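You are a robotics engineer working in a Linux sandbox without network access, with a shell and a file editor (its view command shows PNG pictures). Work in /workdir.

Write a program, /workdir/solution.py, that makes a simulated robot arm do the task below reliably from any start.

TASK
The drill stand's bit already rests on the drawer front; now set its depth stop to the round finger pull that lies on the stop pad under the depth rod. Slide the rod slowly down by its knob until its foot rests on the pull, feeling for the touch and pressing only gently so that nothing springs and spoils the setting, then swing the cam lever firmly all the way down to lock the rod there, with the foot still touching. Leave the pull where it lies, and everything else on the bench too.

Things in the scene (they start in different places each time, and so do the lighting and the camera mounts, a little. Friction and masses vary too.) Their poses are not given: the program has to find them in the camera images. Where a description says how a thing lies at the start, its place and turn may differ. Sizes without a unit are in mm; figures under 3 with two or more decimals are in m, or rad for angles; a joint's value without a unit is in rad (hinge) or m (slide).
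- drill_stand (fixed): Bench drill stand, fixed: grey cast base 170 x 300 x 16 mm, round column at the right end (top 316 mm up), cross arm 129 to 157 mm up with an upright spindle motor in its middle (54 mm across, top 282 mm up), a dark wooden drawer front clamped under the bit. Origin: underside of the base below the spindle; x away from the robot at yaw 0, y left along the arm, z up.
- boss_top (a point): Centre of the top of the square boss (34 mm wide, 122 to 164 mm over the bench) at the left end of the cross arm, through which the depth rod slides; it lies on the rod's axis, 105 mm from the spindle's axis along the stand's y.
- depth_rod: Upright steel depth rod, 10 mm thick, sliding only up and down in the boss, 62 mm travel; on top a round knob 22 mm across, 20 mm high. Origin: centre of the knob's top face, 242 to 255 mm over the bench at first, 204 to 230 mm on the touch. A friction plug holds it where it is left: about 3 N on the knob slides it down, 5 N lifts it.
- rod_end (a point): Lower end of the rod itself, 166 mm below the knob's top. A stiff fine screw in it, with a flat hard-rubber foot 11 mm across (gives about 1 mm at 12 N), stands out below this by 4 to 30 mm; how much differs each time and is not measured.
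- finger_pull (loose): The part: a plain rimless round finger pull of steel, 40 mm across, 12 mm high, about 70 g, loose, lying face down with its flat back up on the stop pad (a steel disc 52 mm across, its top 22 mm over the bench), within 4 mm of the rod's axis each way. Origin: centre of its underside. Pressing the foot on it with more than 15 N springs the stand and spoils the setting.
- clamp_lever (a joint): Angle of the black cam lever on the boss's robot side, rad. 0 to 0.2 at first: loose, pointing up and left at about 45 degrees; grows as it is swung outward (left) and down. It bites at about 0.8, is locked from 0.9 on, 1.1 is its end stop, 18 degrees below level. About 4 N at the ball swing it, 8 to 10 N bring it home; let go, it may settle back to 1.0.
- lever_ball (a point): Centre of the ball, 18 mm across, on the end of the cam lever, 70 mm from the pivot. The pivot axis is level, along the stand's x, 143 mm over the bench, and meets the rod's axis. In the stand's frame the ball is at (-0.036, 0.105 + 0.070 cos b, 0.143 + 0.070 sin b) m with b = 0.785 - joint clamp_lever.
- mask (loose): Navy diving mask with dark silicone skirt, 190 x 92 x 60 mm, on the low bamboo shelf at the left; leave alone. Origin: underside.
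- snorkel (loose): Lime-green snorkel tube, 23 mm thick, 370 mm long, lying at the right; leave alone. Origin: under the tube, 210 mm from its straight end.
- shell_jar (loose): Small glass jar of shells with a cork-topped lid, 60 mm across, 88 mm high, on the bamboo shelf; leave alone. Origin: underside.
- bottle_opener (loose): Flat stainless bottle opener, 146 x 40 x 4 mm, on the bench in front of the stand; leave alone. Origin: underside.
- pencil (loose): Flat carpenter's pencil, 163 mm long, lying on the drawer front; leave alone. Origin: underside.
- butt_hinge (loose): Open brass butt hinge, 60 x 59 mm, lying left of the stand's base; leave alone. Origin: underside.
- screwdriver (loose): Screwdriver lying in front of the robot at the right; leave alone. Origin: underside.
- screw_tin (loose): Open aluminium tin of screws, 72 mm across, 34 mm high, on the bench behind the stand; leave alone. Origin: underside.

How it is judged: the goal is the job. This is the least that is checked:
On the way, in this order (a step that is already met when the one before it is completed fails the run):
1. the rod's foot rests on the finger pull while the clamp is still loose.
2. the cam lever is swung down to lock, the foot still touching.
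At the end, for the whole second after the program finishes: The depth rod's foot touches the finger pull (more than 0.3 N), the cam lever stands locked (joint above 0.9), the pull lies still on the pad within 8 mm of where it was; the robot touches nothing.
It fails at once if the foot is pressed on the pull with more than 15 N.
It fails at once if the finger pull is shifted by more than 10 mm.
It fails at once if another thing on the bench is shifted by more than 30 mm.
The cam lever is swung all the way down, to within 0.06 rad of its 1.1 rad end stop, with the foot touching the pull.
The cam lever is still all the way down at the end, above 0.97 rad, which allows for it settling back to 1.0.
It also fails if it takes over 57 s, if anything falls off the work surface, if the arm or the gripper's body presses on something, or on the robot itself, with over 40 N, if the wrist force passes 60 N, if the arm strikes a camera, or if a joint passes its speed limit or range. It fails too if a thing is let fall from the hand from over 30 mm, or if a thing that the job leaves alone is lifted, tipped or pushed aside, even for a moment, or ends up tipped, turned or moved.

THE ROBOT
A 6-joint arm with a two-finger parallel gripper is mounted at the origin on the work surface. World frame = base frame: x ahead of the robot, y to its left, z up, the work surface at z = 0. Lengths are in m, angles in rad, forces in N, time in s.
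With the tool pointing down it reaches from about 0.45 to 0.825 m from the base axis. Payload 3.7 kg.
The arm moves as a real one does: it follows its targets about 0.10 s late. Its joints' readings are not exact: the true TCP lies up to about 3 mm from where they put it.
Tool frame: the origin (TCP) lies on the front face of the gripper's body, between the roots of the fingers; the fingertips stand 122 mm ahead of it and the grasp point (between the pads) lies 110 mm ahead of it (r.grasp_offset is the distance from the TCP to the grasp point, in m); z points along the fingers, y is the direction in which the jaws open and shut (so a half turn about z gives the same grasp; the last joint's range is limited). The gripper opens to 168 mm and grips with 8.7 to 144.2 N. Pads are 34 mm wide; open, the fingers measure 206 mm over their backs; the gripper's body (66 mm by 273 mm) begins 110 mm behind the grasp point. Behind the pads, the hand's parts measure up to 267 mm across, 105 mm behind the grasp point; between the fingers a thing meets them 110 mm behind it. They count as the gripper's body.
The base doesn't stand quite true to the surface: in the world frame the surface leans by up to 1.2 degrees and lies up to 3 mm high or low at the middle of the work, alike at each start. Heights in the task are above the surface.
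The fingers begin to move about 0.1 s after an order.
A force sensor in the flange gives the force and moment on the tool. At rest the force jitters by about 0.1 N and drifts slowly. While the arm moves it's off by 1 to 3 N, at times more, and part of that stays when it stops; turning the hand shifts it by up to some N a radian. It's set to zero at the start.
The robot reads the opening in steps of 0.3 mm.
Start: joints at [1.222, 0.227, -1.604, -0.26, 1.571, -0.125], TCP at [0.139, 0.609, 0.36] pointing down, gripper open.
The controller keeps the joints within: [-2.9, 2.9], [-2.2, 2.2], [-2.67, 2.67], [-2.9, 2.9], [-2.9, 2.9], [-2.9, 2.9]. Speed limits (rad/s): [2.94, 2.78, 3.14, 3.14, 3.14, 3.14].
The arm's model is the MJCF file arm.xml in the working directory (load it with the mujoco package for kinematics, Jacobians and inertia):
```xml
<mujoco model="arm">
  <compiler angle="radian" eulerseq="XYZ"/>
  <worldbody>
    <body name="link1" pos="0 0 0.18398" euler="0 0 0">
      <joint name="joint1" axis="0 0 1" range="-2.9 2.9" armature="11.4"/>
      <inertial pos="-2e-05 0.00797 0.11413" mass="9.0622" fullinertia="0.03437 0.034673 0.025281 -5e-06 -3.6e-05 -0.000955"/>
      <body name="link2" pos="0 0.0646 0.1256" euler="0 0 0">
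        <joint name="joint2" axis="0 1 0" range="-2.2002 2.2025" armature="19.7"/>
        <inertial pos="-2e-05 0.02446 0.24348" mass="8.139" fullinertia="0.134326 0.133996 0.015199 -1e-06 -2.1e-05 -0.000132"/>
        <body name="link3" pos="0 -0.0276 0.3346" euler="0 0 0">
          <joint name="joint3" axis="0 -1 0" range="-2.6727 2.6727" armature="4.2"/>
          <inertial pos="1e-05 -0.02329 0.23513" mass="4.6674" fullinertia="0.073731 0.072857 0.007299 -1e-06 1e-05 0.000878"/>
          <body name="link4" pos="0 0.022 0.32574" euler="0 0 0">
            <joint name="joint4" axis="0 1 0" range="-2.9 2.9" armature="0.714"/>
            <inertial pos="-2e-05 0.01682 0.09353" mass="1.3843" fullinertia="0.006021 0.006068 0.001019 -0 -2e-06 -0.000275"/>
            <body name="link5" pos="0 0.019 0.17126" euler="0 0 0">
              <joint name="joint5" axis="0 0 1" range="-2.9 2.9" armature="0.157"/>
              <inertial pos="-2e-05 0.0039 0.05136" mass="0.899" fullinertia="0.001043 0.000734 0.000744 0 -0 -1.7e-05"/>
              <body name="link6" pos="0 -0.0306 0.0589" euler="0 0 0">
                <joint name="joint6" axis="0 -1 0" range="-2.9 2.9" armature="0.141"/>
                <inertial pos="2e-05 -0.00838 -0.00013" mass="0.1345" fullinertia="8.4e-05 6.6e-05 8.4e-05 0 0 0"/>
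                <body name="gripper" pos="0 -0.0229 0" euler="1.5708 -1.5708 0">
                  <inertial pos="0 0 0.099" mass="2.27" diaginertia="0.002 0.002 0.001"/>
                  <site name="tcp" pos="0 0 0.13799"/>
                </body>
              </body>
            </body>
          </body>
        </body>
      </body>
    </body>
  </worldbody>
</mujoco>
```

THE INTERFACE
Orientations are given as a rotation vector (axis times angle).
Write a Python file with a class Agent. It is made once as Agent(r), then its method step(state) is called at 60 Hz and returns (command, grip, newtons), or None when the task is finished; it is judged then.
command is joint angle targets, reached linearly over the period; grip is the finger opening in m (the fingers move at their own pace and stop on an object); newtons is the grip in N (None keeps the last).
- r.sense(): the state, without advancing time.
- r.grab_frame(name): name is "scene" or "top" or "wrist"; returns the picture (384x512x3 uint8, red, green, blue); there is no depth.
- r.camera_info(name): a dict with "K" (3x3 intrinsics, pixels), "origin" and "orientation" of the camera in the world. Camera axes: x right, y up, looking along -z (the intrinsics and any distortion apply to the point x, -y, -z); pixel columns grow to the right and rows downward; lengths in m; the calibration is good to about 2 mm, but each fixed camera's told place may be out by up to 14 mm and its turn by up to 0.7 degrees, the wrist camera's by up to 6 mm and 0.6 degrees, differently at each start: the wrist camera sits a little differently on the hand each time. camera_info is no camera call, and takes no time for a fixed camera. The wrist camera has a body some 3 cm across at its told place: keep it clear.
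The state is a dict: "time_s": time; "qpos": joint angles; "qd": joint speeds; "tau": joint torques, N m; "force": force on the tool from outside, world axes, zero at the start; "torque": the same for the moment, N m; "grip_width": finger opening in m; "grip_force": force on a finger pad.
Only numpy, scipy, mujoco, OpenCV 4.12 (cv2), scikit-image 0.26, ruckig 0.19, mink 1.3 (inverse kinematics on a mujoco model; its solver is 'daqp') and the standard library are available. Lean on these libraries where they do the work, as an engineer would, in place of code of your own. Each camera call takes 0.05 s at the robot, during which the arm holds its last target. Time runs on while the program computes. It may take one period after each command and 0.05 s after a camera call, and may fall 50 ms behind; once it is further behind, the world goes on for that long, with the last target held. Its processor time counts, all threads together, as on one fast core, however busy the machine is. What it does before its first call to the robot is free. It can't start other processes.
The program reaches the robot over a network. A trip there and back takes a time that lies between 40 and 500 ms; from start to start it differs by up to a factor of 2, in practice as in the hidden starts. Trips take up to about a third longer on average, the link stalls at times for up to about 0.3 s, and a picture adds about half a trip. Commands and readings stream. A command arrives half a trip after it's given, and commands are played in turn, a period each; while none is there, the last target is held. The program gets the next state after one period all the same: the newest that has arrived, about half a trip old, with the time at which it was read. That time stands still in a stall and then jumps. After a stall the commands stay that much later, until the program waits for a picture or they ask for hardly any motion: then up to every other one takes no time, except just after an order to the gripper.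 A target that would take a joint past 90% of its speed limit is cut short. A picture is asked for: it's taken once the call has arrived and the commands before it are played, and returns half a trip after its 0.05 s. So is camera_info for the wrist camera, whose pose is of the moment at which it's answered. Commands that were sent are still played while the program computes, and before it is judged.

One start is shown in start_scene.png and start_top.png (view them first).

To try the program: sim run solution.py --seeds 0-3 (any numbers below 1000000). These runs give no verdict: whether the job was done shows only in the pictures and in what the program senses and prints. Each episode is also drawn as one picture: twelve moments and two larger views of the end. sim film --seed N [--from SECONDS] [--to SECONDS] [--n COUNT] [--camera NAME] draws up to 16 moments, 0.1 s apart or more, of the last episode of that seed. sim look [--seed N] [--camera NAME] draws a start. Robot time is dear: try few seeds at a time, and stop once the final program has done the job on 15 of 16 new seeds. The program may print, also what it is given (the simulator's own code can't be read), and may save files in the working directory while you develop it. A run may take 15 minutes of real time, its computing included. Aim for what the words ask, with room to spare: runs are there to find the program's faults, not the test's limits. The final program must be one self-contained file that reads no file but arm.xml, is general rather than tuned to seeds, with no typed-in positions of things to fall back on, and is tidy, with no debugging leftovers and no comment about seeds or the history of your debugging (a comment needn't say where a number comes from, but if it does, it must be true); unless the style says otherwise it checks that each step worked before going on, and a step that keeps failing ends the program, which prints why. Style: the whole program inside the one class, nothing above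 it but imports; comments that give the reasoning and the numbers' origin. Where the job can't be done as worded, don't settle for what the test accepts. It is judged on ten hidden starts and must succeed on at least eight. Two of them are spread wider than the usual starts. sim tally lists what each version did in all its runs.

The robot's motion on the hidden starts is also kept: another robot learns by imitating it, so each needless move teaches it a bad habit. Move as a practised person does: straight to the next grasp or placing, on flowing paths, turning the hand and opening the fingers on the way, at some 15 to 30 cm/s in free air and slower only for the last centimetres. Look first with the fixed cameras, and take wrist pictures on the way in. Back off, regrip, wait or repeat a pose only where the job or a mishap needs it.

View /workdir/start_scene.png

View /workdir/start_top.png

```bash
cd /workdir; ls -la; cat arm.xml | head -5; sim --help; sim run --help; sim look --help; sim film --help; nproc
```

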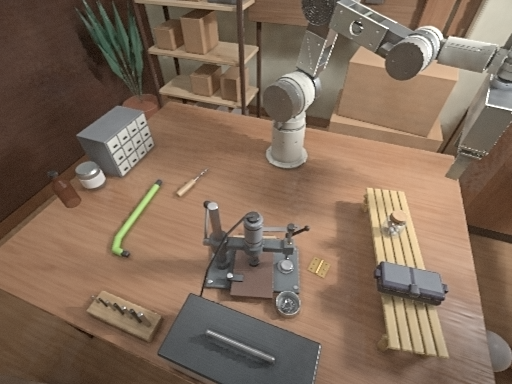

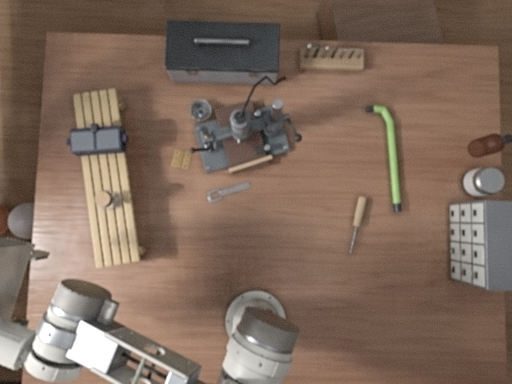

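```text
total 584
drwxr-xr-x  3 agent agent   4096 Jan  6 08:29 .
drwxr-xr-x 23 root  root    4096 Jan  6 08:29 ..
-rw-r--r--  1 agent agent   2089 Jan  1  1970 arm.xml
drwxr-xr-x  2 agent agent   4096 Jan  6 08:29 pics
-rw-r--r--  1 agent agent 296802 Jan  1  1970 start_scene.png
-rw-r--r--  1 agent agent 279990 Jan  1  1970 start_top.png
<mujoco model="arm">
  <compiler angle="radian" eulerseq="XYZ"/>
  <worldbody>
    <body name="link1" pos="0 0 0.18398" euler="0 0 0">
      <joint name="joint1" axis="0 0 1" range="-2.9 2.9" armature="11.4"/>
usage: sim [-h] {run,look,film,tally} ...

positional arguments:
  {run,look,film,tally}

options:
  -h, --help            show this help message and exit
usage: sim run [-h] [--seeds SEEDS] [--film] program

positional arguments:
  program

options:
  -h, --help     show this help message and exit
  --seeds SEEDS
  --film
usage: sim look [-h] [--seed SEED] [--camera CAMERA]

options:
  -h, --help       show this help message and exit
  --seed SEED
  --camera CAMERA
usage: sim film [-h] [--seed SEED] [--from START] [--to STOP] [--n N]
                [--camera CAMERA]

options:
  -h, --help       show this help message and exit
  --seed SEED
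  --from START
  --to STOP
  --n N
  --camera CAMERA
4
```

```bash
cd /workdir; ls pics; for c in scene top wrist; do sim look --seed 1 --camera $c; done; sim look --seed 2; ls -la pics; sim tally; python -c "
import cv2;print(cv2.__version__)"; python -c "import matplotlib; print('mpl')"; python -c "
import mujoco; print(mujoco.__version__)"
```

```text
picture: /workdir/pics/look_1.png
picture: /workdir/pics/look_2.png
picture: /workdir/pics/look_3.png
picture: /workdir/pics/look_4.png
total 1092
drwxr-xr-x 2 agent agent   4096 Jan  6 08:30 .
drwxr-xr-x 3 agent agent   4096 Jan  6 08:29 ..
-rw-r--r-- 1 agent agent 289706 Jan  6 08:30 look_1.png
-rw-r--r-- 1 agent agent 272889 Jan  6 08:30 look_2.png
-rw-r--r-- 1 agent agent 247604 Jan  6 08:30 look_3.png
-rw-r--r-- 1 agent agent 294817 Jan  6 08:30 look_4.png
no runs yet
4.12.0
3.10.0
Traceback (most recent call last):
  File "<string>", line 1, in <module>
    import matplotlib; print('mpl')
    ^^^^^^^^^^^^^^^^^
ModuleNotFoundError: No module named 'matplotlib'
```

```bash
cd /workdir; cat > crop.py <<'E'
import sys,cv2
f,x0,y0,x1,y1,s,o=sys.argv[1],*map(int,sys.argv[2:7]),sys.argv[7]
im=cv2.imread(f)[y0:y1,x0:x1]
cv2.imwrite(o,cv2.resize(im,None,fx=s,fy=s,interpolation=cv2.INTER_CUBIC))
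E
python crop.py start_scene.png 180 180 340 330 6 /tmp/a.png; python crop.py start_top.png 160 70 320 210 6 /tmp/b.png
python -c "
import cv2,numpy as np
I=[cv2.imread(f'pics/look_{i}.png') for i in range(1,5)]
print([i.shape for i in I])
cv2.imwrite('/tmp/c.png',np.vstack([np.hstack(I[:2]),np.hstack(I[2:])]))"
```

View /tmp/a.png

View /tmp/b.png

View /tmp/c.png

```text
[(384, 512, 3), (384, 512, 3), (384, 512, 3), (384, 512, 3)]
```

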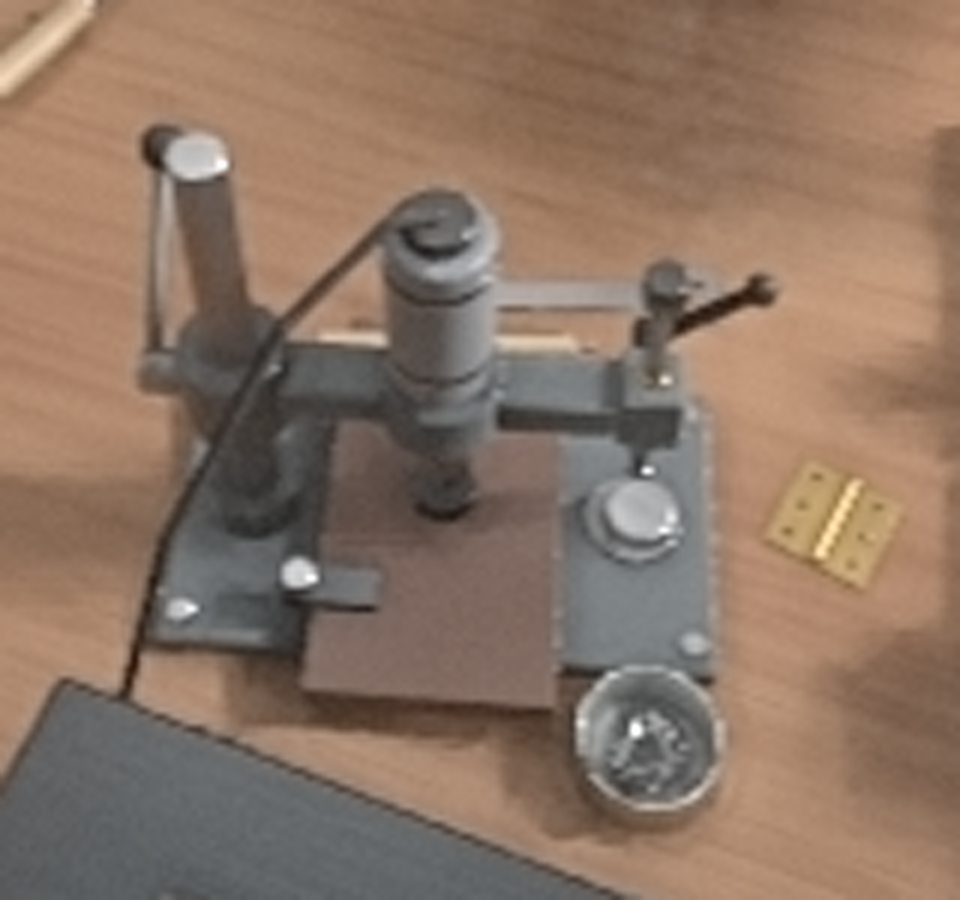

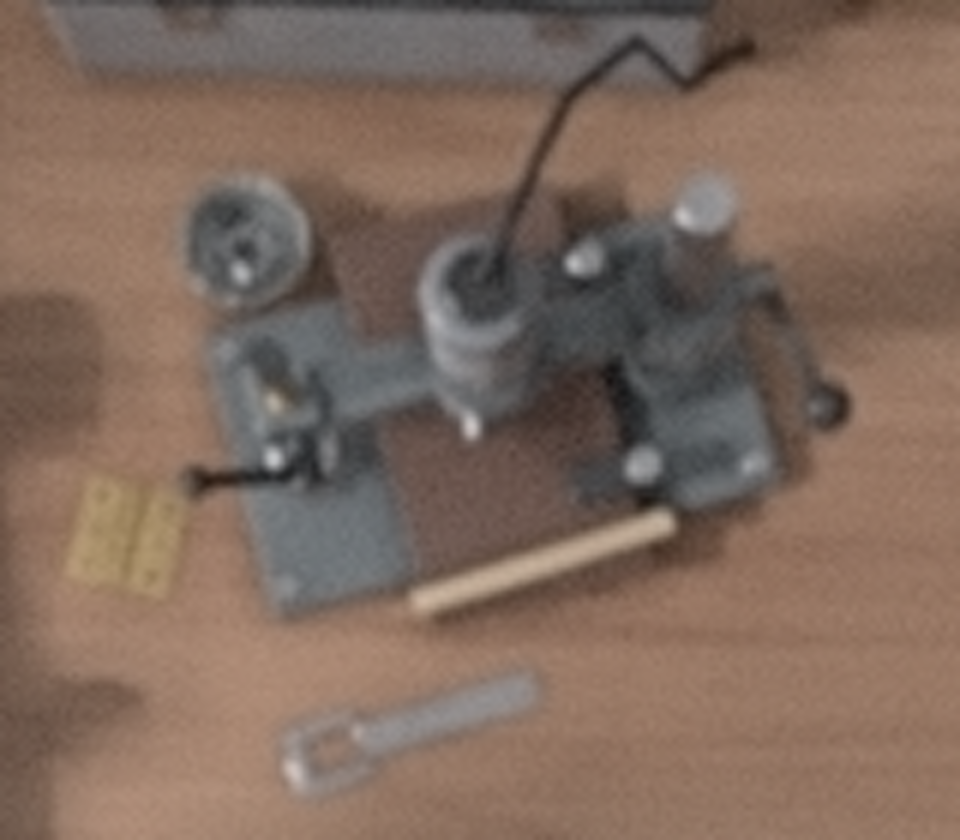

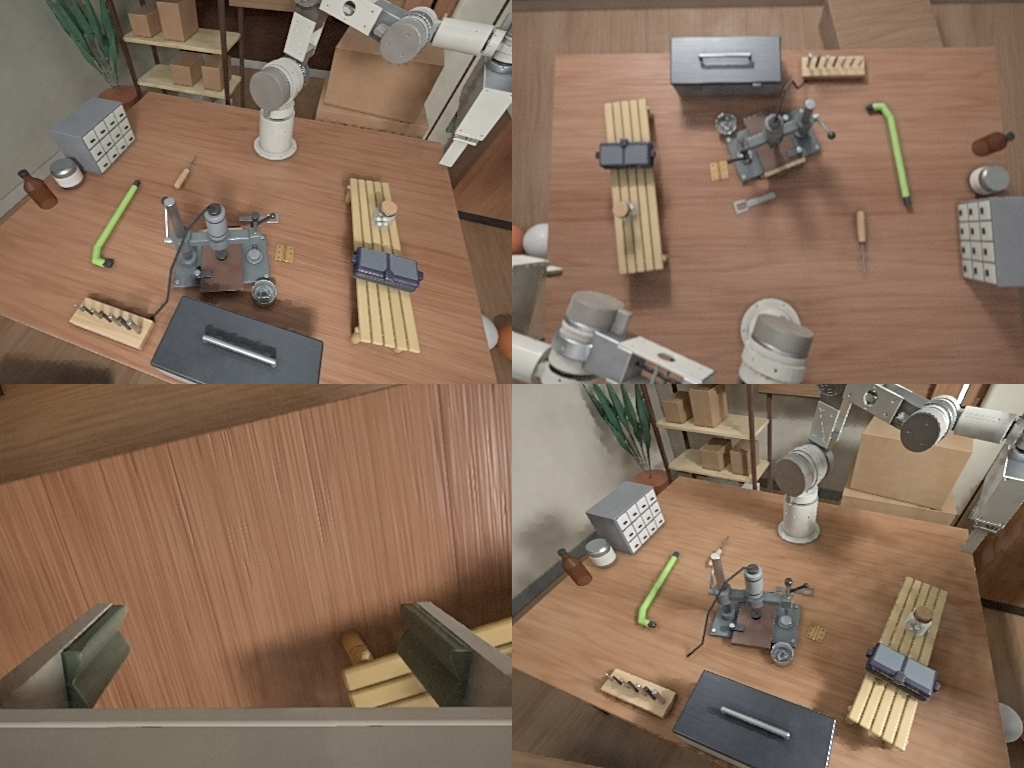

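```bash
cd /workdir; mkdir -p data; cat > probe0.py <<'E'
import numpy as np, pickle, time, os, glob
class Agent:
    def __init__(s,r):
        s.r=r
    def step(s,st):
        r=s.r
        d={'st':st}
        for c in ['top','scene','wrist']:
            d[c]=r.grab_frame(c); d[c+'_info']=r.camera_info(c)
            print(c,r.sense()['time_s'],d[c+'_info'])
        print(st, r.grasp_offset, [a for a in dir(r) if not a.startswith('_')])
        n=len(glob.glob('data/p0_*'))
        pickle.dump(d,open(f'data/p0_{int(time.time()*1000)}.pkl','wb'))
        return None
E
sim run probe0.py --seeds 0-1; ls data; sim tally
```

```text
seed 0: ran (1.72 s)
  peaks (forces smoothed over 0.04 s; joint_speed as a share of its limit): {'wrist_N': 0.03, 'joint_speed': 0.0}
  printed:
    top 0.1 {'K': array([[382.71784596,   0.        , 254.50296532],
           [  0.        , 382.71784596, 189.01988655],
           [  0.        ,   0.        ,   1.        ]]), 'origin': array([0.33838461, 0.02434348, 1.29959331]), 'orientation': array([ 0.06498609, -0.09534432, -1.58135209])}
    scene 0.2083 {'K': array([[275.32963314,   0.        , 251.94054074],
           [  0.        , 275.32963314, 191.36689513],
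           [  0.        ,   0.        ,   1.        ]]), 'origin': array([1.00692806, 0.2286593 , 0.86656208]), 'orientation': array([0.4729578 , 0.68313921, 1.8245012 ])}
    wrist 0.4 {'K': array([[378.10279225,   0.        , 255.00050648],
           [  0.        , 378.10279225, 191.90522558],
           [  0.        ,   0.        ,   1.        ]]), 'origin': array([0.1503173 , 0.70114367, 0.45846139]), 'orientation': array([-0.27361735,  0.03112599, -0.22252094])}
    {'time_s': 0.0, 'qpos': array([ 1.2218965 ,  0.22662268, -1.60495805, -0.25952959,  1.5707961 ,
           -0.12510295]), 'qd': array([ 0.00077492, -0.00023228, -0.00107299, -0.00068008, -0.00126491,
           -0.00011045]), 'tau': array([ 1.88202449e-01, -4.91904702e+01,  3.37926985e+01, -8.84251117e+00,
            2.81460395e-02,  3.54319963e-03]), 'force': array([0., 0., 0.]), 'torque': array([-3.15423371e-05, -4.43810760e-04,  2.68465744e-04]), 'grip_force': 0.0, 'grip_width': 0.16800199999999998} 0.1104 ['IKError', 'camera_info', 'grab_frame', 'grasp_offset', 'sense']
seed 1: ran (1.78 s)
  peaks (forces smoothed over 0.04 s; joint_speed as a share of its limit): {'wrist_N': 0.03, 'joint_speed': 0.0}
  printed:
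    top 0.1167 {'K': array([[382.71784596,   0.        , 254.50296532],
           [  0.        , 382.71784596, 189.01988655],
           [  0.        ,   0.        ,   1.        ]]), 'origin': array([0.31005734, 0.03788031, 1.31465017]), 'orientation': array([ 0.07859859, -0.09639962, -1.58856946])}
    scene 0.25 {'K': array([[275.32963314,   0.        , 251.94054074],
           [  0.        , 275.32963314, 191.36689513],
           [  0.        ,   0.        ,   1.        ]]), 'origin': array([1.01370196, 0.20655982, 0.82247691]), 'orientation': array([0.48884623, 0.68186689, 1.77707341])}
    wrist 0.4583 {'K': array([[378.10279225,   0.        , 255.00050648],
           [  0.        , 378.10279225, 191.90522558],
           [  0.        ,   0.        ,   1.        ]]), 'origin': array([0.15032133, 0.70114228, 0.45846162]), 'orientation': array([-0.27361698,  0.03112602, -0.2225212 ])}
    {'time_s': 0.0, 'qpos': array([ 1.22189786,  0.22662393, -1.60495995, -0.25953095,  1.57079648,
           -0.12509935]), 'qd': array([-0.00015308,  0.0004219 , -0.00087506, -0.00017742,  0.00131742,
            0.00106047]), 'tau': array([ 1.90126510e-01, -4.92021050e+01,  3.37970898e+01, -8.84119351e+00,
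            3.79506262e-02,  8.25662291e-03]), 'force': array([0., 0., 0.]), 'torque': array([0.00514402, 0.00342915, 0.00193832]), 'grip_force': 0.0, 'grip_width': 0.16800199999999998} 0.1104 ['IKError', 'camera_info', 'grab_frame', 'grasp_offset', 'sense']
2 run
p0_1799224257713.pkl
p0_1799224258474.pkl
version 1, probe0.py: 2 runs, on seeds 0-1; peak wrist force 0 N, highest fall 0 mm, largest shift of a thing to be left alone 0 mm
The program as it stands hasn't run.
```

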